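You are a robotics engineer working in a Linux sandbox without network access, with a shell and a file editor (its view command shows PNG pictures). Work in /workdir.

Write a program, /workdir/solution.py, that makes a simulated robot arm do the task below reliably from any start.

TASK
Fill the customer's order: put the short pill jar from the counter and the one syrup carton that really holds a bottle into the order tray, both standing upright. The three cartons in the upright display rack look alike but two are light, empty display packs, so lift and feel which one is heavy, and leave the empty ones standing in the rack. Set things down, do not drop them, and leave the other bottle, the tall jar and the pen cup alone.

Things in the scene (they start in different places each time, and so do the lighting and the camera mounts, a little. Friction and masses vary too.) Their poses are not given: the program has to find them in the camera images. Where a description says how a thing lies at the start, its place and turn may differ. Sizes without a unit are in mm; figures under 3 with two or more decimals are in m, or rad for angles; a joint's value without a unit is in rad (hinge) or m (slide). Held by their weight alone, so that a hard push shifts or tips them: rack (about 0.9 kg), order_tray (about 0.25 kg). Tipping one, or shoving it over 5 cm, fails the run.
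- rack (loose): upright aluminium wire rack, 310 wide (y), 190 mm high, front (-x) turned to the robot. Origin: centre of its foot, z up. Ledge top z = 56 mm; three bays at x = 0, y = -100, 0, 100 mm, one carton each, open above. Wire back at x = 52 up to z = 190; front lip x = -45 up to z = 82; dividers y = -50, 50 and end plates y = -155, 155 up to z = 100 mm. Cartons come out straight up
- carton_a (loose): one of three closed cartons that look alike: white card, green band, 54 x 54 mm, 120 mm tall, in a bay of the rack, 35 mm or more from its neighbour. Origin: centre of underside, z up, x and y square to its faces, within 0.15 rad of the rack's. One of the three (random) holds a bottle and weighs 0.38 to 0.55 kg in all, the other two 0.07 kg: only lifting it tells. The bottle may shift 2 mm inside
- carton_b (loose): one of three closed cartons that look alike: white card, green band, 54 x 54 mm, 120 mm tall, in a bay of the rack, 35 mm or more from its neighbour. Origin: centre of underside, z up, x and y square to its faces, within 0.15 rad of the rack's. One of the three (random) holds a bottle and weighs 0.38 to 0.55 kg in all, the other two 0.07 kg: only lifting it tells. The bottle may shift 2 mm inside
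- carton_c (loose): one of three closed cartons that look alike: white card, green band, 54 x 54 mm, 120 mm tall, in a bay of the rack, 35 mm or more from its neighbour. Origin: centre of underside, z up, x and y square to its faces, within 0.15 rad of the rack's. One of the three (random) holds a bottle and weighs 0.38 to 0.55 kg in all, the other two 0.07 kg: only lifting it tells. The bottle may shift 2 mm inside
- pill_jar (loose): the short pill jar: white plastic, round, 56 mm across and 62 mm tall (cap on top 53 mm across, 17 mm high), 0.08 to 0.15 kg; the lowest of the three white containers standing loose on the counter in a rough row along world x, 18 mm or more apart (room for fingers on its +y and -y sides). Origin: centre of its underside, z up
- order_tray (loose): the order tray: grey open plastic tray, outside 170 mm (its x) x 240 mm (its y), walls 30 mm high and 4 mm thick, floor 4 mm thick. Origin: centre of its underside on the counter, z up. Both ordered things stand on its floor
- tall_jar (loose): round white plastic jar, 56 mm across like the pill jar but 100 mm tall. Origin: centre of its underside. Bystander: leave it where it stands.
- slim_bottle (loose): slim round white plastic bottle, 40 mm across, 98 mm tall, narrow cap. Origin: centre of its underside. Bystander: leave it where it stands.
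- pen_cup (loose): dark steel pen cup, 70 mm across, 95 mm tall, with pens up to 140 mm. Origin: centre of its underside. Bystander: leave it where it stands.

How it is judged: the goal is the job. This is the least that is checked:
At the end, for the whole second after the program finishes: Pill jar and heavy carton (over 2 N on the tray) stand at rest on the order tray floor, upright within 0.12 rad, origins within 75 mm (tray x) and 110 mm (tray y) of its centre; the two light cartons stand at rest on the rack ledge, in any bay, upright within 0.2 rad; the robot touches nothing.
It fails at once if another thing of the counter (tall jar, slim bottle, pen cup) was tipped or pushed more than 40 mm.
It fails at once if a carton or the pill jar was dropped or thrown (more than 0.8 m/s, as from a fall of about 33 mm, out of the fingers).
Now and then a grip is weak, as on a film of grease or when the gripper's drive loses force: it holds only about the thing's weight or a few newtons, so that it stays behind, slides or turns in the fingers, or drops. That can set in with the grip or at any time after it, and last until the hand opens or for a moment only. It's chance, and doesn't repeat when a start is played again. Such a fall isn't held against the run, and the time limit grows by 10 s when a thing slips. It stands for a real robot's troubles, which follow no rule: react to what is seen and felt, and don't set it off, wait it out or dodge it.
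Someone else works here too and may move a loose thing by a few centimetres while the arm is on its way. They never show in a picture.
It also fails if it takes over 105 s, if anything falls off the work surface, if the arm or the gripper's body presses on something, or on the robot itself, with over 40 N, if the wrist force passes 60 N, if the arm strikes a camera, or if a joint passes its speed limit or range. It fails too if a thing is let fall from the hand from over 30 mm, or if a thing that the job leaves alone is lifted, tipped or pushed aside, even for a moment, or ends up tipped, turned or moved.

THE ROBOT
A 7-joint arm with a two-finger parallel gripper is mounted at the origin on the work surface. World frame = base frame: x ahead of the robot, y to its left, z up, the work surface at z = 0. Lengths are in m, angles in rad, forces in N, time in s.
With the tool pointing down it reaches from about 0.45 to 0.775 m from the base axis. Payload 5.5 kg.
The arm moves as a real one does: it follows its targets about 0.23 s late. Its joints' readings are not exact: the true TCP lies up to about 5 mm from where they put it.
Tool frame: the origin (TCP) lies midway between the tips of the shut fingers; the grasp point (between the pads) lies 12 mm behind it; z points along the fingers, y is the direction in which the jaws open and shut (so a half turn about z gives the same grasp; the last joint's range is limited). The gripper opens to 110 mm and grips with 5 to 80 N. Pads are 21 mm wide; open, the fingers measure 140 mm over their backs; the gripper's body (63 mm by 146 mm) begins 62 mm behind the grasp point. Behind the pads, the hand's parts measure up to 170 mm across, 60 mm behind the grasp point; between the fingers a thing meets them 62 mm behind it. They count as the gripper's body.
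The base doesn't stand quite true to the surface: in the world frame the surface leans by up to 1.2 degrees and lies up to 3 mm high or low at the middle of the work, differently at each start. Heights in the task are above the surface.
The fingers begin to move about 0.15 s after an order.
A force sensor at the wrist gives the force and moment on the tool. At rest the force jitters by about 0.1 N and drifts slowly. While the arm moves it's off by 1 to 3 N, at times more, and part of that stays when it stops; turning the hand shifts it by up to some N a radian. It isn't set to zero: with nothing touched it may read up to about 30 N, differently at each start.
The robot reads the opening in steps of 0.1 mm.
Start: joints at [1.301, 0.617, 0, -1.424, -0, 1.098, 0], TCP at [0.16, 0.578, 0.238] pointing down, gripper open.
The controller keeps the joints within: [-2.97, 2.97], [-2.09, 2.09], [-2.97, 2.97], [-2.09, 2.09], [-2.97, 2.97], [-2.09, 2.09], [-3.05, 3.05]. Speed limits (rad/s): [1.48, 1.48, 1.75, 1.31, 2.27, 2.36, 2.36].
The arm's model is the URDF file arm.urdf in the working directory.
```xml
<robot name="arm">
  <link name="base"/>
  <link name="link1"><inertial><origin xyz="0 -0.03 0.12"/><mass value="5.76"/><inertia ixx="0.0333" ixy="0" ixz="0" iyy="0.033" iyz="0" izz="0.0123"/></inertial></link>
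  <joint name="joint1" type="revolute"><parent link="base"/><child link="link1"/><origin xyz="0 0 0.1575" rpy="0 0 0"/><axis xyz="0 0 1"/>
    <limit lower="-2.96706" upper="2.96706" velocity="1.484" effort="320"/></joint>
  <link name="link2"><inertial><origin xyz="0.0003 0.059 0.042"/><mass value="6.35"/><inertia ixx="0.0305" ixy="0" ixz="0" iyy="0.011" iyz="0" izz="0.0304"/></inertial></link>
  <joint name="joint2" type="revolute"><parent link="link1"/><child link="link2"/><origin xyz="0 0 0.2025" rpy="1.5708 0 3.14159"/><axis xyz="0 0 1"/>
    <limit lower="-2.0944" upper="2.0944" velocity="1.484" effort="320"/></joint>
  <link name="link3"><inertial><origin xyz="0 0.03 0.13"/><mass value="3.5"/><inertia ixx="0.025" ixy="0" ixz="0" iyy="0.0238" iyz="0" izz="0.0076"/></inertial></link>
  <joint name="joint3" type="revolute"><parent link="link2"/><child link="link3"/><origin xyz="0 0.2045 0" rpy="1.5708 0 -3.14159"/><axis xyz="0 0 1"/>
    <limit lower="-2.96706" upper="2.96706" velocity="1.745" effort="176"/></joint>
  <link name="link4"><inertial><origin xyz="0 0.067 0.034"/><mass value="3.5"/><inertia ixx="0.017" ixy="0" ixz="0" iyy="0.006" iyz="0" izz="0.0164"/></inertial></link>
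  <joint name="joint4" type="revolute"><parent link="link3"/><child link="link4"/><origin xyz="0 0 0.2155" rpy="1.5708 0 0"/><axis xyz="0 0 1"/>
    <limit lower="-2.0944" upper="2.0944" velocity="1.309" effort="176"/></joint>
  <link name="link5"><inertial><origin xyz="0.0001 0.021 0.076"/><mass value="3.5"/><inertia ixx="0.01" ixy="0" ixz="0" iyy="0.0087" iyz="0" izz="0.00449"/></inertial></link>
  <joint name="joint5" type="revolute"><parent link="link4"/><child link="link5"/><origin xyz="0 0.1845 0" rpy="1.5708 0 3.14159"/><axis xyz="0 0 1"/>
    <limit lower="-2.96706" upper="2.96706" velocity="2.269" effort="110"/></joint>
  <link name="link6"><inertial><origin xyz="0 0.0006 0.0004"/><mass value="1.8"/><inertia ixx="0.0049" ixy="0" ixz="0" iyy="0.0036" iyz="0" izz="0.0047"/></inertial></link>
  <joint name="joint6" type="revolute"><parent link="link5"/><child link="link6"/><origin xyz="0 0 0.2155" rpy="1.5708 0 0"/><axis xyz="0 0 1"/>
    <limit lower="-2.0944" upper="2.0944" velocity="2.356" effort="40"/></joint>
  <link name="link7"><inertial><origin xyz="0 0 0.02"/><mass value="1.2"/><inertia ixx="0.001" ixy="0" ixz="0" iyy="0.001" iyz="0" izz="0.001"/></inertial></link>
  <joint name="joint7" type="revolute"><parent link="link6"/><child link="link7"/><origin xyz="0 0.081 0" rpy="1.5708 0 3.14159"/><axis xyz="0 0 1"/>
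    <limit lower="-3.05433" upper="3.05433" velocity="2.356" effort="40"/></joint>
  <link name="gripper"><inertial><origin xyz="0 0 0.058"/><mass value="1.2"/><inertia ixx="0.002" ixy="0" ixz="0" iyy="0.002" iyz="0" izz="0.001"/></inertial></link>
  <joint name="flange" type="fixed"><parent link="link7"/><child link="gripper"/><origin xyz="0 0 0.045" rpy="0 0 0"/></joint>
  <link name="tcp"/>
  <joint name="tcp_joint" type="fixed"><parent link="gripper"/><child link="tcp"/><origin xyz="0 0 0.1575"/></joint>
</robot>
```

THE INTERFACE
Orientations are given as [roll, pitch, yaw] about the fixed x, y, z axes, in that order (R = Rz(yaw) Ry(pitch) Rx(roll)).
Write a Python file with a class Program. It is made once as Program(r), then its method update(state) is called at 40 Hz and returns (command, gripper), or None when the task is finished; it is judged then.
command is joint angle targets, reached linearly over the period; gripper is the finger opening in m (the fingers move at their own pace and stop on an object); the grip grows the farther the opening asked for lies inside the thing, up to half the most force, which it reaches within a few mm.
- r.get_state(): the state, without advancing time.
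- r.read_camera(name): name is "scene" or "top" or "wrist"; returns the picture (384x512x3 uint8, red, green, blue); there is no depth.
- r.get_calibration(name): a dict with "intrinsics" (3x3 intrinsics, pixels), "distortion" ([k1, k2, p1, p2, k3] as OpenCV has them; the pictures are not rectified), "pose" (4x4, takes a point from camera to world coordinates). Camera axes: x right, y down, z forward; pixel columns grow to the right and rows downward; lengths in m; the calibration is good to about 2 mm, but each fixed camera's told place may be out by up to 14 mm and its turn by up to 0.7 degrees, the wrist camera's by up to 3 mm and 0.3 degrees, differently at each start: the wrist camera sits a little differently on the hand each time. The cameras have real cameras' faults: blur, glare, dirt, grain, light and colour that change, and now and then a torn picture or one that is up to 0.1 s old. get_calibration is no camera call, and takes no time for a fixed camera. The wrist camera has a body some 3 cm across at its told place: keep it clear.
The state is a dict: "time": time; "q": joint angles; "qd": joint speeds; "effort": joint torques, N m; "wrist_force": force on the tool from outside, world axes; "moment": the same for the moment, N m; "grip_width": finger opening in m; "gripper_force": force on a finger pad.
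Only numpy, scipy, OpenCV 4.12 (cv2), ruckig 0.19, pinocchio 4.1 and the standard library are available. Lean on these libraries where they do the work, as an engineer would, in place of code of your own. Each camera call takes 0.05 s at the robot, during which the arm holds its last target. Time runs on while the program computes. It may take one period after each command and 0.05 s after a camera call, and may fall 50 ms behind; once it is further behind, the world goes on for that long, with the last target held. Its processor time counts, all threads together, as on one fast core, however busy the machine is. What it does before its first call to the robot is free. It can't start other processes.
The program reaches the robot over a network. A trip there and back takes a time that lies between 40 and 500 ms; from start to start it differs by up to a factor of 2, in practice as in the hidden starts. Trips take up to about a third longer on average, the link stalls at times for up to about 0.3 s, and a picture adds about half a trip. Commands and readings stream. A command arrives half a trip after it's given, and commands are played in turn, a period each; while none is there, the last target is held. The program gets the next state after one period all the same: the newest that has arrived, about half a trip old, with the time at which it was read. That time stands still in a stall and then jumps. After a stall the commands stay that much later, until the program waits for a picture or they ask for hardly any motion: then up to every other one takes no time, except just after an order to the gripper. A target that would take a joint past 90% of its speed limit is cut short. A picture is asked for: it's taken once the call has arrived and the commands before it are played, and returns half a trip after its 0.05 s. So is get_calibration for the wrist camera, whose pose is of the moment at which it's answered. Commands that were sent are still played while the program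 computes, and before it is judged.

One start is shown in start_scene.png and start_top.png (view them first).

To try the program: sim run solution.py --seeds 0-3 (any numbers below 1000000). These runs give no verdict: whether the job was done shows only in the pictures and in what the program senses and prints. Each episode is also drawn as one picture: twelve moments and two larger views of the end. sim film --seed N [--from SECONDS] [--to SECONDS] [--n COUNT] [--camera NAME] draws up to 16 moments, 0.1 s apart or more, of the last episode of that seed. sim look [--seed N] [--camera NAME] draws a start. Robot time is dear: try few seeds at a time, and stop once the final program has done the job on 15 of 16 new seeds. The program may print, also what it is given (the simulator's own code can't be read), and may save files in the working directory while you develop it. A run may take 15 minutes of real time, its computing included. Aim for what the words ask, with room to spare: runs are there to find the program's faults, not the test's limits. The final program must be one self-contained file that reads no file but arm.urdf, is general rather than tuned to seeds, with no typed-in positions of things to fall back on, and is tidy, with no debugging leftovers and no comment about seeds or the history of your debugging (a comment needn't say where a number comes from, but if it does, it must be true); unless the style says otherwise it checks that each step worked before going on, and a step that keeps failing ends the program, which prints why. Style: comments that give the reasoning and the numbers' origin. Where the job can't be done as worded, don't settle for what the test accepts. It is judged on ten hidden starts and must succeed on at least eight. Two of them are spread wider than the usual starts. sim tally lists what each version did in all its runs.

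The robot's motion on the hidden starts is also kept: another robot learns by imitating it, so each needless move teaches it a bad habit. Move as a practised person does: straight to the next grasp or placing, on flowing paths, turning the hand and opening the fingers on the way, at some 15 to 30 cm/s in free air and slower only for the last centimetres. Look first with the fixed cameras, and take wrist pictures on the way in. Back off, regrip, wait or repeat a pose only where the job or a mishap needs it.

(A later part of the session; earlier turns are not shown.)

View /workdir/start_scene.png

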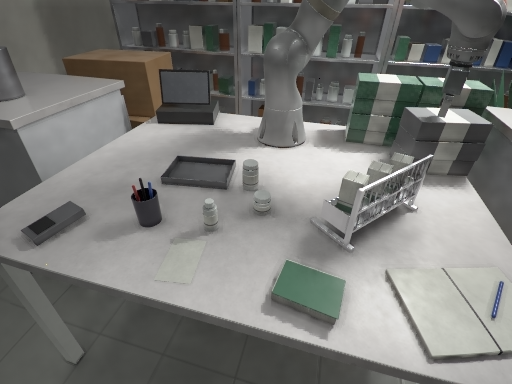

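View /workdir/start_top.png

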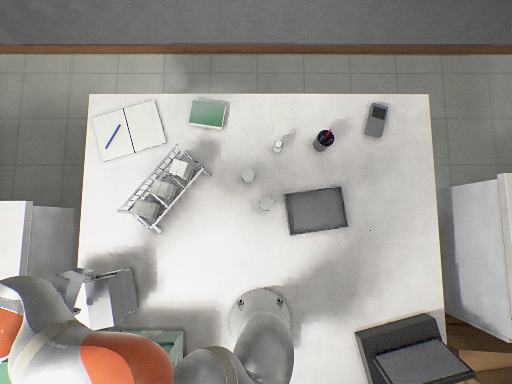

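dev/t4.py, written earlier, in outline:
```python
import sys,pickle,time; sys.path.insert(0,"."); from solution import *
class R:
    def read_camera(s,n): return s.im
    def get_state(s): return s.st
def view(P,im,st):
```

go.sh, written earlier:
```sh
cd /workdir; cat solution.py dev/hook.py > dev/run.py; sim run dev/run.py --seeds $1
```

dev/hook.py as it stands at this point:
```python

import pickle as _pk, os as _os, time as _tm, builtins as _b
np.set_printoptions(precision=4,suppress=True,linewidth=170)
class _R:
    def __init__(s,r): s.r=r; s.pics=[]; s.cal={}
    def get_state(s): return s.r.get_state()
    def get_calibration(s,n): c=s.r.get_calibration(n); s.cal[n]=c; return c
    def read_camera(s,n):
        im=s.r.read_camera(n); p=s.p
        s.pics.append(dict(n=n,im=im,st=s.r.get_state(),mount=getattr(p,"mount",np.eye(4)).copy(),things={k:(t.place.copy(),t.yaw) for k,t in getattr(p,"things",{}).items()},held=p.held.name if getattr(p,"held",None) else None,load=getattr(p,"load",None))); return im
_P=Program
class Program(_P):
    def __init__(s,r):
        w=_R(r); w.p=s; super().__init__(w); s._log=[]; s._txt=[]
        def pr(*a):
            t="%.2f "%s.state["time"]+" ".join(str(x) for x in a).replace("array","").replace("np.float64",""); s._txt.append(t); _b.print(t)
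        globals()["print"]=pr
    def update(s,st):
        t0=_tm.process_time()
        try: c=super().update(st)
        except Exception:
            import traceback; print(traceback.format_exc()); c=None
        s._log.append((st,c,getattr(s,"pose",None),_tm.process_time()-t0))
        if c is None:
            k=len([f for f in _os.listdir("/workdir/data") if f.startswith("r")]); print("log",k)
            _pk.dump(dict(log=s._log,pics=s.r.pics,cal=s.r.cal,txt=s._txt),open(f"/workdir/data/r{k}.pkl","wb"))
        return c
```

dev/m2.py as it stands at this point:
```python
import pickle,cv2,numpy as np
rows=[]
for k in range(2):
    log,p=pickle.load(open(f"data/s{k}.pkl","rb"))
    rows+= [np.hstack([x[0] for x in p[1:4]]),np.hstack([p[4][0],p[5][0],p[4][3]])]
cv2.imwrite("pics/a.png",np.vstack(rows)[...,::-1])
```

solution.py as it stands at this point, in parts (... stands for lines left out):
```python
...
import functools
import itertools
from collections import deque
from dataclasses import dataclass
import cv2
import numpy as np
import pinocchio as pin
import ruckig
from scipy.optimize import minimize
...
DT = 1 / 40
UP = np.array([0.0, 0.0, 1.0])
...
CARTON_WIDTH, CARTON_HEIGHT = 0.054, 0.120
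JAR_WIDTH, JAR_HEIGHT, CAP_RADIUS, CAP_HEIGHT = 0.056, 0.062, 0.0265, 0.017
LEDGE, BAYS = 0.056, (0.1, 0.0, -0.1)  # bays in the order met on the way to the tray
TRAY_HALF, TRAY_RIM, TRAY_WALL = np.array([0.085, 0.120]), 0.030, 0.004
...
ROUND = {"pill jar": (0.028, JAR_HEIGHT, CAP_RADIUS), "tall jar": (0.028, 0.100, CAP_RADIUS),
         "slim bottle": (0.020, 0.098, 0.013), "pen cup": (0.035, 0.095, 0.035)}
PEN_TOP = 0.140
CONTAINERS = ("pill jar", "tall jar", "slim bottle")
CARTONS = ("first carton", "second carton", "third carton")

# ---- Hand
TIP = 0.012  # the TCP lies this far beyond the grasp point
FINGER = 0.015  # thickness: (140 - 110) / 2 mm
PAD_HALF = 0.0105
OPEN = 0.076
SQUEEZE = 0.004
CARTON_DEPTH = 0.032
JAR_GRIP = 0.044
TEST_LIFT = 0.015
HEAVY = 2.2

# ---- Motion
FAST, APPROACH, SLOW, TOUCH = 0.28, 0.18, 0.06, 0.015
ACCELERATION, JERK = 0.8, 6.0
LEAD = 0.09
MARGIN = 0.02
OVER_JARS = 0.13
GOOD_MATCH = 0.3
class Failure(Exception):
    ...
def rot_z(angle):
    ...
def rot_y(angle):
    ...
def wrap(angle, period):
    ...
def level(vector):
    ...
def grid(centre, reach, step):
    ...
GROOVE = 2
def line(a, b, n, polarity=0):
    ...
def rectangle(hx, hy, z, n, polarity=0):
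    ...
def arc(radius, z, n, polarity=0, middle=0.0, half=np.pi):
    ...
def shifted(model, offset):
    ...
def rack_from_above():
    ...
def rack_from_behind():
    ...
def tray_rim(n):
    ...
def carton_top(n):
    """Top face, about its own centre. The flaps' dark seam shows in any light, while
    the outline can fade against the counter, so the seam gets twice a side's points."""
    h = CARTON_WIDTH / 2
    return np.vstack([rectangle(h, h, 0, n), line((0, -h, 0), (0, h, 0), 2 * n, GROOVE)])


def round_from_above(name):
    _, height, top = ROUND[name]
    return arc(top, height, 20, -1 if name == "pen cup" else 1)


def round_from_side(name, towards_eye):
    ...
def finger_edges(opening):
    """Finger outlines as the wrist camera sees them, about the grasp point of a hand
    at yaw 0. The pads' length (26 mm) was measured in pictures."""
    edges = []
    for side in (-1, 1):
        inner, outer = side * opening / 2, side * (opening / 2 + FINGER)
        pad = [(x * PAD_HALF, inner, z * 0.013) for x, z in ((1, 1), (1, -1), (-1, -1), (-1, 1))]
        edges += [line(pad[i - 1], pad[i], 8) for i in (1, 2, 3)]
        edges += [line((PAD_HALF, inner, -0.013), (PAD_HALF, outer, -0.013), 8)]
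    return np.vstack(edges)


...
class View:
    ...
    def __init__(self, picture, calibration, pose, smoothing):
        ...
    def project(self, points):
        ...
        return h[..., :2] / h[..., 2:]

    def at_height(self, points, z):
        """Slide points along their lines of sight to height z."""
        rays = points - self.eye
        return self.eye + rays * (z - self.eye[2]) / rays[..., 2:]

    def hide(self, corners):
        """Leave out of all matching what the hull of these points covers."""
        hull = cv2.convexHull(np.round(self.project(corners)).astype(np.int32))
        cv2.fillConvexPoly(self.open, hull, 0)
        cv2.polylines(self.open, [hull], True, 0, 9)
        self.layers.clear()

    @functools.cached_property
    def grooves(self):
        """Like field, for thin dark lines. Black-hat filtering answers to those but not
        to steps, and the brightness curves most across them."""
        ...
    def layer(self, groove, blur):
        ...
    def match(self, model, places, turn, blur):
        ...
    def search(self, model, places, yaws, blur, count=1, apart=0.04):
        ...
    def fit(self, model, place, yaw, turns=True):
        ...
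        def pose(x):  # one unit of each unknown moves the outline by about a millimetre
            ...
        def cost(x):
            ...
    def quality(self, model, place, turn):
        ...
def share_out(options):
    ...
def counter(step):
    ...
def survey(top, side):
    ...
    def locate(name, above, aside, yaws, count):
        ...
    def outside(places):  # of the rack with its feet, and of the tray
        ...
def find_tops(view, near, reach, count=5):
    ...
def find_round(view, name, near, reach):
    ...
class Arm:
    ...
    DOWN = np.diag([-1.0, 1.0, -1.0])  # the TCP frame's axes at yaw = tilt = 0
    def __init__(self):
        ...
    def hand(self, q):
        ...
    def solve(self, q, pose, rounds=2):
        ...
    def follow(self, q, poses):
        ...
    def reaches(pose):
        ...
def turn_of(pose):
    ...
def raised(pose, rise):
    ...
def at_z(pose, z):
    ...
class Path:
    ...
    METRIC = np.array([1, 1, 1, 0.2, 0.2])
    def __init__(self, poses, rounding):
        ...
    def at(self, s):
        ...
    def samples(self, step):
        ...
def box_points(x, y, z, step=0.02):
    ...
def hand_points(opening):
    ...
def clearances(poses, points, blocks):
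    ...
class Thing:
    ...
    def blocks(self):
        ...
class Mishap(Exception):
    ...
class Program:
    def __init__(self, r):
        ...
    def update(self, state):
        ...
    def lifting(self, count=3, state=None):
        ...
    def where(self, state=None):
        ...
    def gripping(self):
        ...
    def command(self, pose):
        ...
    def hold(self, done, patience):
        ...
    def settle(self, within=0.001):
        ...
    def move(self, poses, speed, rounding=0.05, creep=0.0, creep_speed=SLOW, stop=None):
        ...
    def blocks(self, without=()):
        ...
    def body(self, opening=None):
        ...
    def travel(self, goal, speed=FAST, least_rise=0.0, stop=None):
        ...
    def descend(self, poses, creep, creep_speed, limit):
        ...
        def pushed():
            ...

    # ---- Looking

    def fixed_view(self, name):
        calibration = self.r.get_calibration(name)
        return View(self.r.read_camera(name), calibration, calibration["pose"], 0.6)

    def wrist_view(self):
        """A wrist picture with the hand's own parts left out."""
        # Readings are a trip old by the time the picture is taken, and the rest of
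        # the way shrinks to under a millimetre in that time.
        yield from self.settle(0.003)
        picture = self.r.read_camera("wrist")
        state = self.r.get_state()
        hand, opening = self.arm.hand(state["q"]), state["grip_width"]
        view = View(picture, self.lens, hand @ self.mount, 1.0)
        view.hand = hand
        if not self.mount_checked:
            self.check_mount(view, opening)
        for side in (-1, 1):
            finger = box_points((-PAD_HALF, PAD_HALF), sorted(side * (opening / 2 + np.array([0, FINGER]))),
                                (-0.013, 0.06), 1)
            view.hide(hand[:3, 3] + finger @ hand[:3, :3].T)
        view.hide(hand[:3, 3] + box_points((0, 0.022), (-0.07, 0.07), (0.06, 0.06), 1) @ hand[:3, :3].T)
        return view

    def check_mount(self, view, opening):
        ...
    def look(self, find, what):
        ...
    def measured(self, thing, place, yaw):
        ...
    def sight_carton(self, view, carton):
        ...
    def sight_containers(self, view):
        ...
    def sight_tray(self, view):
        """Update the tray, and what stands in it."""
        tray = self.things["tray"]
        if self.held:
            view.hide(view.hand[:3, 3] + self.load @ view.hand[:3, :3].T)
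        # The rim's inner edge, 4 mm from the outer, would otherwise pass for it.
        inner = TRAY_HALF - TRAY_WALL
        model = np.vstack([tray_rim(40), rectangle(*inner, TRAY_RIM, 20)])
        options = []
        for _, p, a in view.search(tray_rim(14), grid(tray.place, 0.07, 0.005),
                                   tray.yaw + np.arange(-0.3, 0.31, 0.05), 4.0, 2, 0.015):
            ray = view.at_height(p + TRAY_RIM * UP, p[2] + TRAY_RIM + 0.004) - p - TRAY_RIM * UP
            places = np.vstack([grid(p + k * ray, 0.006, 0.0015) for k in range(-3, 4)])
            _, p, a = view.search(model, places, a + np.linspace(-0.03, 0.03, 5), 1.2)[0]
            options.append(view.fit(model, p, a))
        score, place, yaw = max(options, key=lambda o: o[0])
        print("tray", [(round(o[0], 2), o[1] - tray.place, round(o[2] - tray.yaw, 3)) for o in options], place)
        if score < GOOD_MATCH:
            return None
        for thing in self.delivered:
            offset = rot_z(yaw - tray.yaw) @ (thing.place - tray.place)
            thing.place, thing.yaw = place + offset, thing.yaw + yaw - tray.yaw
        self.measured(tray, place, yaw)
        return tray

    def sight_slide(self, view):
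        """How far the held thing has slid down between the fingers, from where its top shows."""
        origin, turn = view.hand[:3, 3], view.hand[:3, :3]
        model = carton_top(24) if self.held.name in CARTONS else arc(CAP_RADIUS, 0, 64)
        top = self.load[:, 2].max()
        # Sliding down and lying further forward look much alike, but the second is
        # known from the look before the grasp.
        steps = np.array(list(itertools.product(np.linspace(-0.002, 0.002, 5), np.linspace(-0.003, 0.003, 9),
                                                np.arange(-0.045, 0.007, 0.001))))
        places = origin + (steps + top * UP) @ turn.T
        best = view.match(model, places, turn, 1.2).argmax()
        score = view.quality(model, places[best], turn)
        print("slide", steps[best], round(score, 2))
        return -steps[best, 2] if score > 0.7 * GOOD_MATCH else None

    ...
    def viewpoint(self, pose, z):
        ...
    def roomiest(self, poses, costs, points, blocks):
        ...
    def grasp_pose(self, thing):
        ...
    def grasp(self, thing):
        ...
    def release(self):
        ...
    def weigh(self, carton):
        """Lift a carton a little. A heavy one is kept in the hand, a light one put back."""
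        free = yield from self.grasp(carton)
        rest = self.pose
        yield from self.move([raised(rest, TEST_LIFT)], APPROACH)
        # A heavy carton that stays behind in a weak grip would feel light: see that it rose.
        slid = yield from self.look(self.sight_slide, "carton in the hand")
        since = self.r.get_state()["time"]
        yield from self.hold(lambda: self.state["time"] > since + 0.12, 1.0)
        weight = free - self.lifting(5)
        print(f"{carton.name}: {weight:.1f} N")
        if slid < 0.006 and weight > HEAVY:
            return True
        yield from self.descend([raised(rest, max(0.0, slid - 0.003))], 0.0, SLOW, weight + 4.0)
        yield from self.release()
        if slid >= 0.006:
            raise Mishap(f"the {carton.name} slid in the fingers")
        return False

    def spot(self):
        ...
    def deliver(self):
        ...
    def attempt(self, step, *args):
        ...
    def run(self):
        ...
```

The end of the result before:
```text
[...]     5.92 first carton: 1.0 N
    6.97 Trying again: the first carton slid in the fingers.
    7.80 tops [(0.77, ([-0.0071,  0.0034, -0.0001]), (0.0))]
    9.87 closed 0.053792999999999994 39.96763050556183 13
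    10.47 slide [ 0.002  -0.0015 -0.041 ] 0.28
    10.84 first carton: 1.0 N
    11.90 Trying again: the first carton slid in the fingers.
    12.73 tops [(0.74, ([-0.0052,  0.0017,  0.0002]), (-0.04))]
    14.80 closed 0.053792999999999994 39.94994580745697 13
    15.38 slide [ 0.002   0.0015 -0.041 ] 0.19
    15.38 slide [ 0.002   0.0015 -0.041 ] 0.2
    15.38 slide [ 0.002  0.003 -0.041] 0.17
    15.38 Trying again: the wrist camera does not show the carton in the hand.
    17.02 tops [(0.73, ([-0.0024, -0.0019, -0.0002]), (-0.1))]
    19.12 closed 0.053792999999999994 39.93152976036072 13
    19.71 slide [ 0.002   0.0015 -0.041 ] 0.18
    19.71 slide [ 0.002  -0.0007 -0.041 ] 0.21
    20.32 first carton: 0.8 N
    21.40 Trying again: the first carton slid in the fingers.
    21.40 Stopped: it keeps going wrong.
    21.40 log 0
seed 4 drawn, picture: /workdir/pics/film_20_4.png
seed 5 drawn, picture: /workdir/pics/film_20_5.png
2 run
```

```bash
cd /workdir; cat > dev/show.py <<'E'
import sys,pickle,cv2,numpy as np
# show.py log:pic,pic ...
o=[]
for a in sys.argv[1:]:
    k,_,ids=a.partition(":"); d=pickle.load(open(f"data/r{k}.pkl","rb"))
    for i in (map(int,ids.split(",")) if ids else range(2,len(d["pics"]))):
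        p=d["pics"][i]; im=p["im"][...,::-1].copy(); cv2.putText(im,f"{k}:{i} t={p['st']['time']:.1f}",(5,20),0,.6,(0,0,255),2); o.append(im)
o+=[o[0]*0]*(-len(o)%3)
cv2.imwrite("pics/a.png",np.vstack([np.hstack(o[i:i+3]) for i in range(0,len(o),3)]))
E
cat > dev/tr.py <<'E'
import sys,pickle,numpy as np; sys.path.insert(0,"."); from solution import Arm
np.set_printoptions(precision=1,suppress=True,linewidth=170); A=Arm()
d=pickle.load(open(f"data/r{sys.argv[1]}.pkl","rb")); t0,t1=map(float,sys.argv[2:4]); n=int(sys.argv[4]) if len(sys.argv)>4 else 1
for st,c,pose,cpu in [l for l in d["log"] if t0<=l[0]["time"]<=t1][::n]:
    print("%.2f"%st["time"],pose[:3]*1000,A.hand(st["q"])[:3,3]*1000,st["wrist_force"],"%.1f %.1f %.1f"%(c[1]*1000 if c else 0,st["grip_width"]*1000,st["gripper_force"]),"%.0f"%(cpu*1000) if cpu>.02 else "")
E
python3 dev/show.py 0:2,3,4 1:2,3,4; python3 dev/tr.py 0 2.3 7.8 2
```

View /workdir/pics/a.png

```text
2.30 [431.8 392.1 234.1] [366.6 437.  245.1] [  2.1 -13.   -2.4] 76.0 76.0 0.0 
2.34 [438.7 387.3 233. ] [375.1 431.2 243.6] [  1.7 -12.5  -2.3] 76.0 76.0 0.0 
2.40 [444.  383.7 232.1] [387.5 422.8 241.6] [  1.8 -13.7  -2.2] 76.0 76.0 0.0 
2.45 [447.7 381.2 231.5] [398.3 415.4 239.8] [  2.5 -13.7  -2. ] 76.0 76.0 0.0 
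2.50 [449.7 379.8 231.2] [408.9 408.2 238. ] [  3.2 -13.4  -2.2] 76.0 76.0 0.0 
2.55 [450.5 379.3 231. ] [418.7 401.4 236.4] [  3.9 -13.8  -2.7] 76.0 76.0 0.0 
2.59 [450.6 379.2 231. ] [426.  396.3 235.1] [  4.  -13.7  -2. ] 76.0 76.0 0.0 
2.65 [450.6 379.2 231. ] [434.7 390.3 233.7] [  4.  -13.8  -2.1] 76.0 76.0 0.0 
2.70 [450.6 379.2 231. ] [440.5 386.3 232.7] [  4.4 -13.7  -2.5] 76.0 76.0 0.0 
2.74 [450.6 379.2 231. ] [444.1 383.7 232.1] [  4.3 -13.6  -2.7] 76.0 76.0 0.0 
2.78 [450.6 379.2 231. ] [446.7 381.9 231.7] [  4.2 -13.7  -2.4] 76.0 76.0 0.0 
2.83 [450.6 379.2 231. ] [448.6 380.6 231.3] [  3.7 -13.5  -2.6] 76.0 76.0 0.0 86
3.20 [450.6 379.6 230.8] [450.6 379.2 231. ] [  2.7 -12.9  -2.5] 76.0 76.0 0.0 
3.26 [450.7 380.8 229.9] [450.6 379.2 231. ] [  2.6 -12.8  -2.5] 76.0 76.0 0.0 
3.31 [450.9 383.4 227.8] [450.6 379.2 231. ] [  2.7 -12.8  -2.6] 76.0 76.0 0.0 
3.36 [451.1 386.9 223.8] [450.6 379.2 231. ] [  2.6 -12.8  -2.6] 76.0 76.0 0.0 
3.40 [451.4 390.7 217.7] [450.6 379.3 231. ] [  2.6 -13.   -2.4] 76.0 76.0 0.0 
3.45 [451.6 393.8 209.8] [450.6 379.5 230.8] [  2.5 -13.6  -2.2] 76.0 76.0 0.0 
3.51 [451.7 396.1 201.2] [450.8 380.5 230.2] [  2.5 -13.8  -1.8] 76.0 76.0 0.0 
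3.57 [451.8 397.5 192.4] [451.  382.8 228.2] [  2.9 -13.9  -1. ] 76.0 76.0 0.0 
3.60 [451.9 398.3 184.1] [451.1 384.7 226.2] [  2.3 -13.2  -0.9] 76.0 76.0 0.0 
3.67 [451.9 398.7 177.2] [451.4 389.  219.7] [  2.7 -12.4  -1.3] 76.0 76.0 0.0 
3.68 [451.9 398.8 172.2] [451.5 390.  217.7] [  3.  -12.1  -1. ] 76.0 76.0 0.0 
3.68 [451.9 398.8 168.5] [451.5 390.  217.7] [  3.  -12.1  -1. ] 76.0 76.0 0.0 
3.81 [451.9 398.8 165.4] [451.8 395.9 198.4] [  2.8 -12.2  -2.9] 76.0 76.0 0.0 
3.87 [451.9 398.8 162.4] [451.8 397.3 189.3] [  3.3 -12.6  -4.7] 76.0 76.0 0.0 
3.92 [451.9 398.8 159.4] [451.8 398.  183.1] [  2.8 -12.8  -3.9] 76.0 76.0 0.0 
3.96 [451.9 398.8 156.5] [451.8 398.4 178.9] [  2.8 -12.7  -3. ] 76.0 76.0 0.0 
4.01 [451.9 398.8 153.7] [451.8 398.7 174.6] [  3.3 -12.7  -3.3] 76.0 76.0 0.0 
4.07 [451.9 398.8 151.8] [451.8 398.8 170.5] [  2.9 -12.7  -2.6] 76.0 76.0 0.0 
4.12 [451.9 398.8 151.1] [451.8 398.8 167.6] [  2.6 -12.7  -2.5] 76.0 76.0 0.0 
4.15 [451.9 398.8 151. ] [451.9 398.8 165.8] [  2.6 -13.   -2.5] 76.0 76.0 0.0 
4.21 [451.9 398.8 151. ] [451.9 398.8 162.6] [  3.1 -13.   -2.2] 76.0 76.0 0.0 
4.26 [451.9 398.8 151. ] [451.9 398.8 159.8] [  3.  -12.3  -2.2] 76.0 76.0 0.0 
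4.29 [451.9 398.8 151. ] [451.9 398.8 157.9] [  2.6 -12.9  -2.3] 76.0 76.0 0.0 
4.37 [451.9 398.8 151. ] [451.9 398.8 154.2] [  3.2 -12.9  -3. ] 76.0 76.0 0.0 
4.42 [451.9 398.8 151. ] [451.8 398.8 152.6] [  3.  -12.7  -3. ] 76.0 76.0 0.0 
4.45 [451.9 398.8 151. ] [451.8 398.8 152. ] [  2.9 -12.5  -2.6] 76.0 76.0 0.0 
4.52 [451.9 398.8 151. ] [451.8 398.8 151.4] [  2.8 -12.8  -2.4] 50.0 76.0 0.0 
4.57 [451.9 398.8 151. ] [451.9 398.8 151.2] [  2.8 -12.8  -2.4] 50.0 76.0 0.0 
4.62 [451.9 398.8 151. ] [451.9 398.8 151.1] [  2.9 -12.8  -2.3] 50.0 76.0 0.0 
4.66 [451.9 398.8 151. ] [451.9 398.8 151.1] [  2.9 -12.9  -2.1] 50.0 76.0 0.0 
4.70 [451.9 398.8 151. ] [451.9 398.8 151.1] [  2.7 -13.   -2.1] 50.0 76.0 0.0 
4.76 [451.9 398.8 151. ] [451.9 398.8 151. ] [  2.9 -12.9  -2.3] 50.0 76.0 0.0 
4.81 [451.9 398.8 151. ] [451.9 398.8 151. ] [  2.8 -12.9  -2.4] 50.0 67.0 0.0 
4.87 [451.9 398.8 151. ] [451.9 398.8 151. ] [  1.8 -12.5  -1.4] 50.0 55.1 0.8 
4.91 [451.9 398.8 151. ] [451.9 398.8 151. ] [  2.8 -12.9  -2.9] 50.0 53.8 40.0 
4.97 [451.9 398.8 151. ] [451.9 398.8 151. ] [  2.8 -12.9  -2.4] 50.0 53.8 40.0 
5.01 [451.9 398.8 151.4] [451.9 398.8 151. ] [  2.8 -13.   -2.3] 50.0 53.8 40.0 
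5.06 [451.9 398.8 153. ] [451.9 398.8 151. ] [  2.8 -12.8  -2.3] 50.0 53.8 40.0 
5.11 [451.9 398.8 155.8] [451.9 398.8 151. ] [  2.8 -12.9  -2.4] 50.0 53.8 40.0 
5.14 [451.9 398.8 159.2] [451.9 398.8 151. ] [  2.7 -12.9  -2.5] 50.0 53.8 40.0 
5.22 [451.9 398.8 162.4] [451.9 398.8 151. ] [  2.9 -13.   -3.1] 50.0 53.8 40.0 
5.26 [451.9 398.8 164.8] [451.8 398.8 151.3] [  3.  -13.   -3.7] 50.0 53.8 40.0 
5.32 [451.9 398.8 165.8] [451.8 398.8 152.4] [  2.9 -12.8  -4.3] 50.0 53.8 40.0 
5.37 [451.9 398.8 166. ] [451.8 398.7 154.5] [  2.7 -12.9  -4.2] 50.0 53.8 40.0 
5.42 [451.9 398.8 166. ] [451.8 398.8 157.2] [  3.1 -12.8  -3.7] 50.0 53.8 40.0 
5.47 [451.9 398.8 166. ] [451.9 398.8 160.2] [  2.8 -12.7  -3.3] 50.0 53.8 40.0 
5.51 [451.9 398.8 166. ] [451.9 398.8 162.3] [  2.7 -12.9  -2.4] 50.0 53.8 40.0 
5.54 [451.9 398.8 166. ] [451.9 398.8 163.6] [  3.  -12.8  -2.6] 50.0 53.8 40.0 20
5.85 [451.9 398.8 166. ] [451.9 398.8 165.9] [  2.9 -13.1  -3.2] 50.0 53.8 40.0 
5.90 [451.9 398.8 166. ] [451.9 398.8 165.9] [  2.9 -13.1  -3.4] 50.0 53.8 40.0 
5.95 [451.9 398.8 166.1] [451.9 398.8 166. ] [  2.8 -13.   -3.5] 50.0 53.8 40.0 
5.99 [451.9 398.8 167. ] [451.9 398.8 166. ] [  2.9 -13.   -3.4] 50.0 53.8 40.0 
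6.04 [451.9 398.8 169.3] [451.9 398.8 166. ] [  3.  -13.2  -3.4] 50.0 53.8 40.0 
6.10 [451.9 398.8 173.1] [451.9 398.8 166. ] [  2.7 -12.9  -3.3] 50.0 53.8 40.0 
6.15 [451.9 398.8 177.7] [451.9 398.8 166. ] [  2.8 -13.   -3.4] 50.0 53.8 40.0 
6.19 [451.9 398.8 182.1] [451.9 398.8 166.1] [  2.8 -13.1  -3.8] 50.0 53.8 40.0 
6.24 [451.9 398.8 185.9] [451.8 398.8 166.6] [  2.7 -12.9  -4.4] 50.0 53.8 40.0 
6.28 [451.9 398.8 188.1] [451.8 398.7 167.8] [  2.5 -12.8  -4.7] 50.0 53.8 40.0 
6.35 [451.9 398.8 188.9] [451.8 398.7 171.3] [  2.9 -13.2  -4.6] 50.0 53.8 40.0 
6.40 [451.9 398.8 189. ] [451.8 398.8 175. ] [  2.7 -12.8  -4. ] 50.0 53.8 40.0 
6.45 [451.9 398.8 189. ] [451.9 398.8 179.1] [  2.8 -13.   -3.5] 50.0 53.8 40.0 
6.49 [451.9 398.8 189. ] [451.9 398.8 182.2] [  3.  -13.1  -2.8] 50.0 53.8 40.0 
6.54 [451.9 398.8 189. ] [451.9 398.9 185.2] [  3.  -12.9  -2.6] 50.0 53.8 40.0 
6.60 [451.9 398.8 189. ] [452.  398.9 187.3] [  2.8 -12.8  -2.7] 50.0 53.8 40.0 
6.65 [451.9 398.8 189. ] [451.9 398.9 188.1] [  3.1 -12.9  -3. ] 76.0 53.8 40.0 
6.70 [451.9 398.8 189. ] [451.9 398.8 188.5] [  2.9 -12.9  -3. ] 76.0 53.8 40.0 
6.75 [451.9 398.8 189. ] [451.9 398.8 188.7] [  2.9 -13.3  -3.2] 76.0 53.8 40.0 
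6.79 [451.9 398.8 189. ] [451.9 398.8 188.8] [  2.8 -13.   -3.5] 76.0 53.8 40.0 
6.83 [451.9 398.8 189. ] [451.9 398.8 188.9] [  2.8 -13.   -3.5] 76.0 53.8 40.0 
6.88 [451.9 398.8 189. ] [451.9 398.8 188.9] [  2.8 -13.   -3.4] 76.0 53.8 40.0 
6.94 [451.9 398.8 189. ] [451.9 398.8 188.9] [  2.8 -13.   -2.7] 76.0 55.3 0.0 
6.99 [451.9 398.8 189.1] [451.9 398.8 189. ] [  2.9 -12.9  -2.7] 76.0 66.7 0.0 
7.04 [451.8 398.5 190. ] [451.9 398.8 189. ] [  2.9 -12.9  -3.1] 76.0 72.8 0.0 
7.09 [451.5 397.9 192.2] [451.9 398.8 189. ] [  2.8 -12.9  -2.6] 76.0 74.8 0.0 
7.14 [451.1 396.7 196.4] [451.9 398.8 189. ] [  2.8 -13.   -2.7] 76.0 75.6 0.0 
7.19 [450.4 395.  202.3] [451.9 398.8 189. ] [  3.  -12.9  -2.7] 76.0 75.9 0.0 
7.24 [449.6 393.  209.3] [451.9 398.8 189.1] [  2.8 -12.8  -3.1] 76.0 76.0 0.0 
7.30 [448.8 390.9 216.7] [451.8 398.5 189.8] [  2.8 -12.8  -3.6] 76.0 76.0 0.0 
7.35 [448.  388.9 223.8] [451.5 398.1 191.4] [  2.9 -12.4  -4. ] 76.0 76.0 0.0 
7.39 [447.3 387.1 229.9] [451.2 397.3 193.9] [  3.4 -13.2  -4.5] 76.0 76.0 0.0 
7.45 [446.8 385.9 234.3] [450.6 395.8 199.2] [  2.8 -13.   -3.8] 76.0 76.0 0.0 
7.49 [446.6 385.2 236.8] [450.1 394.4 204.1] [  3.6 -12.5  -3.4] 76.0 76.0 0.0 
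7.55 [446.5 384.9 237.8] [449.3 392.3 211.9] [  2.1 -13.   -2.5] 76.0 76.0 0.0 
7.60 [446.4 384.8 238. ] [448.6 390.4 218.7] [  2.7 -13.1  -2.4] 76.0 76.0 0.0 
7.63 [446.4 384.8 238. ] [448.2 389.2 222.9] [  2.6 -13.3  -1.8] 76.0 76.0 0.0 
7.70 [446.4 384.8 238. ] [447.5 387.2 230. ] [  2.7 -13.7  -1.2] 76.0 76.0 0.0 
7.75 [446.4 384.8 238. ] [447.1 386.2 233.6] [  2.7 -13.   -1.4] 76.0 76.0 0.0 
7.80 [446.4 384.8 238. ] [446.9 385.6 235.7] [  2.6 -13.   -1.4] 76.0 76.0 0.0 68
```

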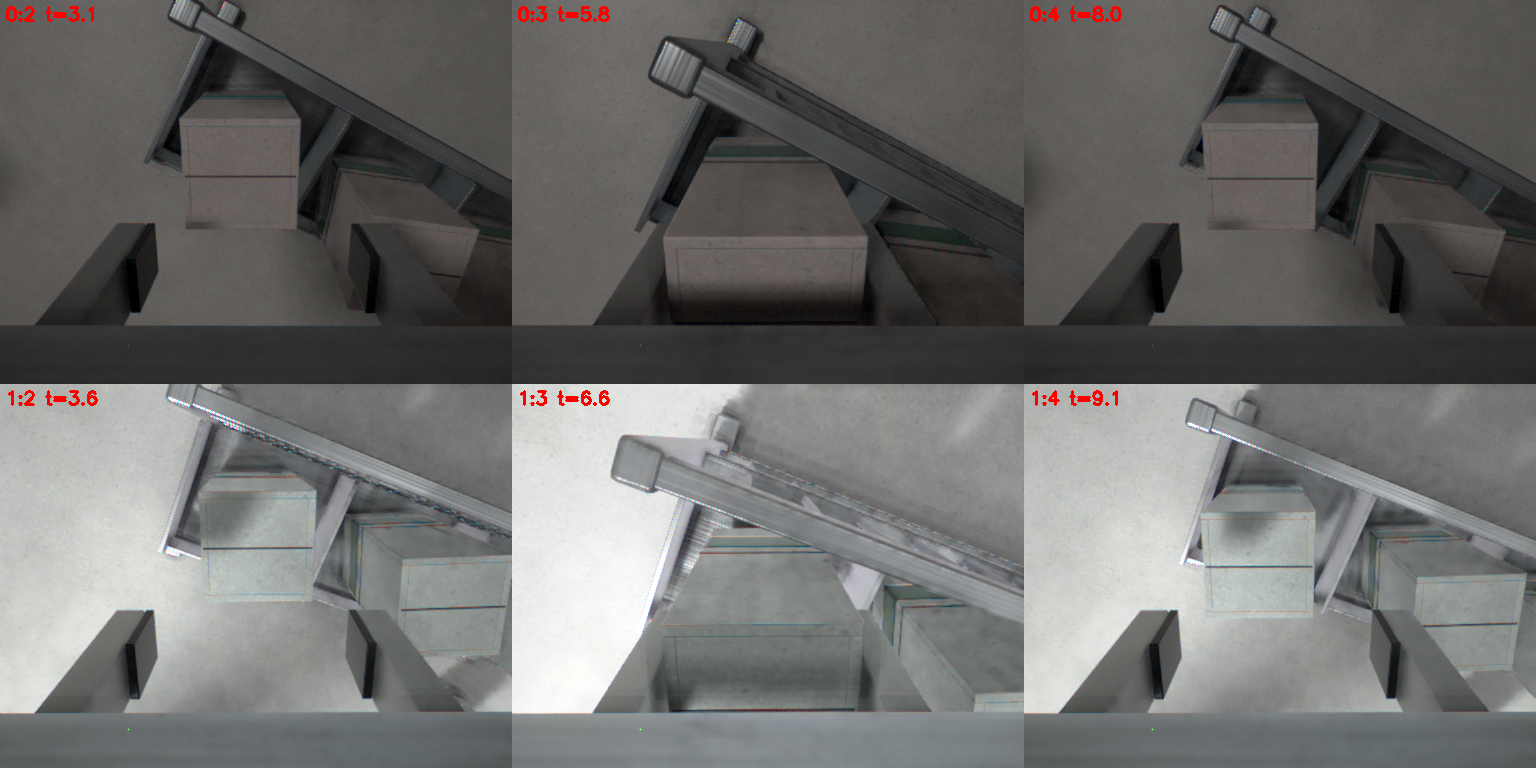

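```bash
cd /workdir; python3 - <<'E'
s=open("solution.py").read()
s=s.replace('''    def wrist_view(self):
''','''    def wrist_view(self, within=0.003):
''').replace("yield from self.settle(0.003)","yield from self.settle(within)")
s=s.replace('''        for side in (-1, 1):
            finger = box_points((-PAD_HALF, PAD_HALF), sorted(side * (opening / 2 + np.array([0, FINGER]))),
                                (-0.013, 0.06), 1)
            view.hide(hand[:3, 3] + finger @ hand[:3, :3].T)
        view.hide(hand[:3, 3] + box_points((0, 0.022), (-0.07, 0.07), (0.06, 0.06), 1) @ hand[:3, :3].T)
        return view
''','''        view.hide(box_points((0, 0.021), (-0.07, 0.07), (0.06, 0.06), 1))
        view.fingers = [box_points((-PAD_HALF, PAD_HALF), sorted(side * (opening / 2 + np.array([0, FINGER]))),
                                   (-0.013, 0.06), 1) for side in (-1, 1)]
        if not self.held:
            view.hide(*view.fingers)
        return view
''')
s=s.replace('''    def hide(self, corners):
        """Leave out of all matching what the hull of these points covers."""
        hull = cv2.convexHull(np.round(self.project(corners)).astype(np.int32))
        cv2.fillConvexPoly(self.open, hull, 0)
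        cv2.polylines(self.open, [hull], True, 0, 9)
''','''    def hide(self, *parts):
        """Leave out of all matching what these parts (points in the hand's frame) cover."""
        for part in parts:
            pixels = self.project(self.hand[:3, 3] + part @ self.hand[:3, :3].T)
            hull = cv2.convexHull(np.round(pixels).astype(np.int32))
            cv2.fillConvexPoly(self.open, hull, 0)
            cv2.polylines(self.open, [hull], True, 0, 7)
''')
s=s.replace("view.hide(view.hand[:3, 3] + self.load @ view.hand[:3, :3].T)","view.hide(self.load, *view.fingers)")
s=s.replace('''def round_from_above(''','''def carton_in_hand():
    """The part of the top that the hand's body leaves in sight, with the flaps' fold
    lines (3 mm inside the outline, measured in pictures), and the front face's edges."""
    h, fold = CARTON_WIDTH / 2, CARTON_WIDTH / 2 - 0.003
    edges = [line((h, -h, 0), (h, h, 0), 24), line((fold, -fold, 0), (fold, fold, 0), 12, GROOVE),
             line((0, -h, 0), (0, h, 0), 8, GROOVE)]
    for side in (-1, 1):
        edges += [line((0.004, side * h, 0), (h, side * h, 0), 16),
                  line((0.004, side * fold, 0), (fold, side * fold, 0), 6, GROOVE),
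                  line((h, side * h, 0), (h, side * h, -0.02), 6)]
    return np.vstack(edges)


def round_from_above(''')
s=s.replace("model = carton_top(24) if self.held.name in CARTONS else arc(CAP_RADIUS, 0, 64)","model = carton_in_hand() if self.held.name in CARTONS else arc(CAP_RADIUS, 0, 48, 0, 0.0, 1.7)")
s=s.replace("raised(rest, max(0.0, slid - 0.003))","raised(rest, np.clip(slid - 0.003, 0.0, TEST_LIFT))")
s=s.replace("CARTON_DEPTH = 0.032","CARTON_DEPTH = 0.030")
s=s.replace("np.arange(-0.045, 0.007, 0.001)","np.arange(-0.036, 0.007, 0.001)")
open("solution.py","w").write(s)
E
cat > dev/t6.py <<'E'
import sys; sys.path.insert(0,"dev"); from t4 import *
def load(k):
    d=pickle.load(open(f"data/r{k}.pkl","rb")); P=Program(R()); P.lens=d["cal"]["wrist"]; return d,P
def setup(P,d,i):
    p=d["pics"][i]; P.mount=d["pics"][-1]["mount"].copy(); P.mount_checked=True
    P.things={n:Thing(n,a.copy(),b,True) for n,(a,b) in p["things"].items()}; P.held=P.things.get(p["held"]); P.load=p["load"]; P.delivered=[]
    return view(P,p["im"],p["st"])
if __name__=="__main__":
  for k in sys.argv[1:]:
    d,P=load(k)
    for i,p in enumerate(d["pics"]):
        if p["held"]: v=setup(P,d,i); print(k,i,p["held"],end=" "); P.sight_slide(v)
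E
python3 dev/t6.py 0 1
```

```text
0 3 first carton slide [0. 0. 0.] 0.57
0 5 first carton slide [0. 0. 0.] 0.57
0 7 first carton slide [0. 0. 0.] 0.56
0 8 first carton slide [0. 0. 0.] 0.56
0 9 first carton slide [0. 0. 0.] 0.56
0 10 first carton slide [-0.001  0.    -0.004] 0.2
0 11 first carton slide [0. 0. 0.] 0.53
0 12 first carton slide [0. 0. 0.] 0.53
1 3 first carton slide [0. 0. 0.] 0.35
1 5 first carton slide [0. 0. 0.] 0.38
1 7 first carton slide [0. 0. 0.] 0.41
1 9 first carton slide [0. 0. 0.] 0.37
1 10 first carton slide [ 0.     0.    -0.001] 0.36
1 11 first carton slide [0. 0. 0.] 0.37
```

```bash
cd /workdir; bash dev/go.sh 4-5; python3 dev/show.py 0:9,10
```

View /workdir/pics/a.png

```text
seed 4: stopped at 24.14 s: the force at the wrist passed 60 N (24.14 s, 0.42 s of it while the program computed)
  peaks (forces smoothed over 0.04 s; joint_speed as a share of its limit): {'wrist_N': 62.51, 'joint_speed': 0.33}
  printed:
    3.22 mount [-1.5023 -0.2515  2.    ] 0.39663243293762207
    3.22 tops [(0.65, ([0.0073, 0.0065, 0.0019]), (0.0))]
    5.62 closed 0.053792999999999994 39.94315981864929 15
    6.24 slide [0. 0. 0.] 0.47
    6.66 first carton: 0.8 N
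    9.29 tops [(0.66, ([0.0056, 0.0009, 0.0002]), (-0.02))]
    11.46 closed 0.053792999999999994 39.944888949394226 13
    12.07 slide [0. 0. 0.] 0.39
    12.51 second carton: 0.8 N
    15.15 tops [(0.63, ([-0.0018, -0.004 , -0.001 ]), (0.02))]
    17.44 closed 0.053792999999999994 39.970309138298035 14
    18.07 slide [0. 0. 0.] 0.43
    18.50 third carton: 5.4 N
    18.50 spot [ 0.5729 -0.3842  0.094  -0.1033  0.    ] 0.018999983
    21.64 slide [-0.001  0.    -0.001] 0.67
    21.64 tray [(0.79, ([ 0.0079, -0.0101, -0.0025]), (-0.004)), (0.82, ([ 0.02  , -0.0144,  0.0032]), (-0.002))] [ 0.5993 -0.3369  0.0032]
    21.64 spot [ 0.5928 -0.3986  0.0982 -0.105   0.    ] 0.027000008
seed 5: stopped at 17.87 s: the force at the wrist passed 60 N (17.87 s, 0.38 s of it while the program computed)
  peaks (forces smoothed over 0.04 s; joint_speed as a share of its limit): {'wrist_N': 62.02, 'joint_speed': 0.37}
  printed:
    2.81 mount [-2.9306  0.3627  1.5999] 0.37379202246665955
    2.81 tops [(0.78, ([-0.0041,  0.0057,  0.0072]), (-0.0))]
    4.88 closed 0.053792999999999994 39.9522739648819 13
    5.47 slide [0. 0. 0.] 0.61
    5.82 first carton: 1.1 N
    8.32 tops [(0.78, ([-0.0036, -0.0032, -0.0013]), (0.04))]
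    10.34 closed 0.053792999999999994 39.93299961090088 13
    10.93 slide [0. 0. 0.] 0.59
    11.30 second carton: 4.4 N
    11.30 spot [ 0.4667 -0.4261  0.094  -0.1967  0.    ] 0.018999994
    15.23 slide [-0.001  0.    -0.001] 0.46
    15.23 tray [(0.72, ([ 0.0099, -0.009 , -0.013 ]), (0.003)), (0.73, ([ 0.0121, -0.013 , -0.006 ]), (0.006))] [ 0.4909 -0.3783 -0.006 ]
    15.23 spot [ 0.4792 -0.4392  0.089  -0.1905  0.    ] 0.026999999
seed 4 drawn, picture: /workdir/pics/film_22_4.png
seed 5 drawn, picture: /workdir/pics/film_22_5.png
2 run
```

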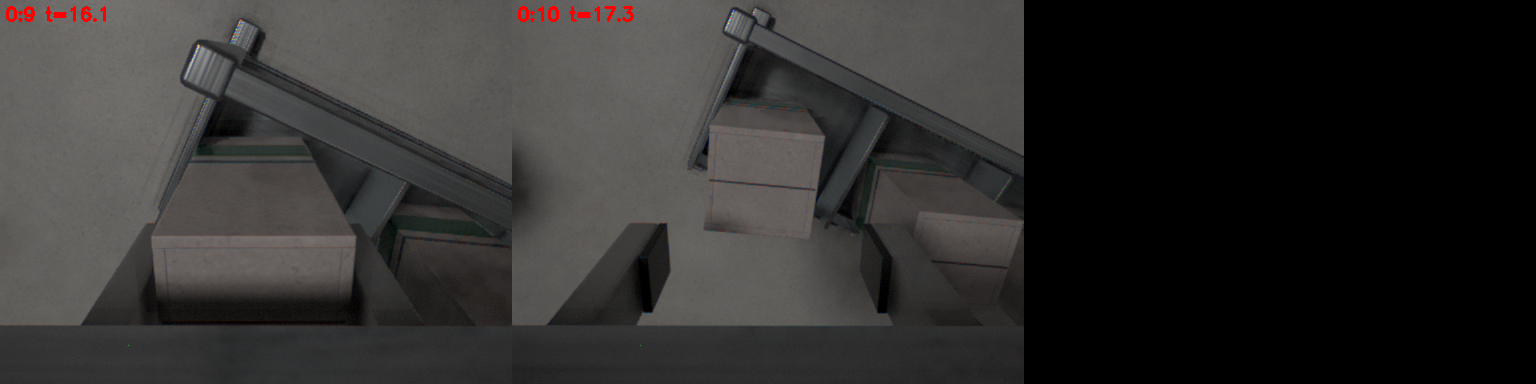

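```bash
cd /workdir; cat > dev/hook.py <<'E'

import pickle as _pk, os as _os, time as _tm, builtins as _b
np.set_printoptions(precision=4,suppress=True,linewidth=170)
_k=2
while True:
    try: _f=open(f"/workdir/data/r{_k}.pkl","xb",buffering=0); break
    except FileExistsError: _k+=1
def _put(k,v): _f.write(_pk.dumps((k,v)))
class _R:
    def __init__(s,r): s.r=r
    def get_state(s): return s.r.get_state()
    def get_calibration(s,n): c=s.r.get_calibration(n); _put("cal",(n,c)); return c
    def read_camera(s,n):
        im=s.r.read_camera(n); p=s.p
        _put("pics",dict(n=n,im=im,st=s.r.get_state(),mount=getattr(p,"mount",np.eye(4)).copy(),things={k:(t.place.copy(),t.yaw) for k,t in getattr(p,"things",{}).items()},held=p.held.name if getattr(p,"held",None) else None,load=getattr(p,"load",None))); return im
_P=Program
class Program(_P):
    def __init__(s,r):
        w=_R(r); w.p=s; super().__init__(w); _b.print("log",_k)
        def pr(*a):
            t="%.2f "%s.state["time"]+" ".join(str(x) for x in a).replace("array","").replace("np.float64",""); _put("txt",t); _b.print(t)
        globals()["print"]=pr
    def update(s,st):
        t0=_tm.process_time()
        try: c=super().update(st)
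        except Exception:
            import traceback; print(traceback.format_exc()); c=None
        _put("log",(st,c,getattr(s,"pose",None),_tm.process_time()-t0))
        return c
E
cat > dev/rd.py <<'E'
import pickle
def rd(k):
    f=open(f"/workdir/data/r{k}.pkl","rb"); d=dict(log=[],pics=[],cal={},txt=[])
    while True:
        try: x=pickle.load(f)
        except Exception: return d
        if isinstance(x,dict): return x
        if x[0]=="cal": d["cal"][x[1][0]]=x[1][1]
        else: d[x[0]].append(x[1])
E
sed -i 's/pickle.load(open(f"data\/r{k}.pkl","rb"))/__import__("rd").rd(k)/; s/pickle.load(open(f"data\/r{sys.argv\[1\]}.pkl","rb"))/__import__("rd").rd(sys.argv[1])/' dev/show.py dev/tr.py dev/t6.py
cat solution.py > dev/exp.py; cat >> dev/exp.py <<'E'
class Program(Program):
    def weigh(self,c):
        yield from self.grasp(c)
        for w in (52,52.5,53,53.4,53.8,54.2,52.8):
            self.opening=w/1000
            yield from self.hold(lambda:False,.6); print(w,self.state["grip_width"],self.state["gripper_force"])
        p=self.pose; f0=self.lifting()
        for i in range(80):
            yield self.command(raised(p,-i*.0001))
            if i%4==0: print(i*.1,round((p[2]-self.where()[2])*1000,2),round(self.lifting(1)-f0,1),self.state["gripper_force"])
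            if self.lifting(1)-f0>30: break
        yield from self.move([p],.05)
        raise Failure("done")
E
cat dev/hook.py >> dev/exp.py; sim run dev/exp.py --seeds 4
```

```text
seed 4: ran (12.02 s, 0.22 s of it while the program computed)
  peaks (forces smoothed over 0.04 s; joint_speed as a share of its limit): {'wrist_N': 59.86, 'joint_speed': 0.33}
  printed:
    log 2
    3.19 mount [-1.5023 -0.2514  2.    ] 0.39643019437789917
    3.19 tops [(0.64, ([0.0074, 0.0065, 0.002 ]), (0.01))]
    5.61 closed 0.053792999999999994 39.94209587574005 15
    6.18 52 0.053792999999999994 39.94248926639557
    6.76 52.5 0.053792999999999994 39.942777156829834
    7.34 53 0.053792999999999994 33.91070902347565
    7.92 53.4 0.053922 20.93610852956772
    8.49 53.8 0.054050999999999995 8.947305679321289
    9.07 54.2 0.05418 0.1604805956594646
    9.62 52.8 0.053792999999999994 39.949920773506165
    9.63 0.0 -0.0 -0.1 39.950124621391296
    9.77 0.4 0.0 -0.1 39.950129985809326
    9.85 0.8 0.01 -0.2 39.950106739997864
    9.95 1.2000000000000002 0.02 1.5 39.95350241661072
    10.07 1.6 0.1 11.5 39.96359467506409
    10.14 2.0 0.15 18.8 39.970741868019104
    10.25 2.4000000000000004 0.24 29.5 39.98229503631592
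    10.54 Stopped: done.
seed 4 drawn, picture: /workdir/pics/film_23_4.png
1 run
```

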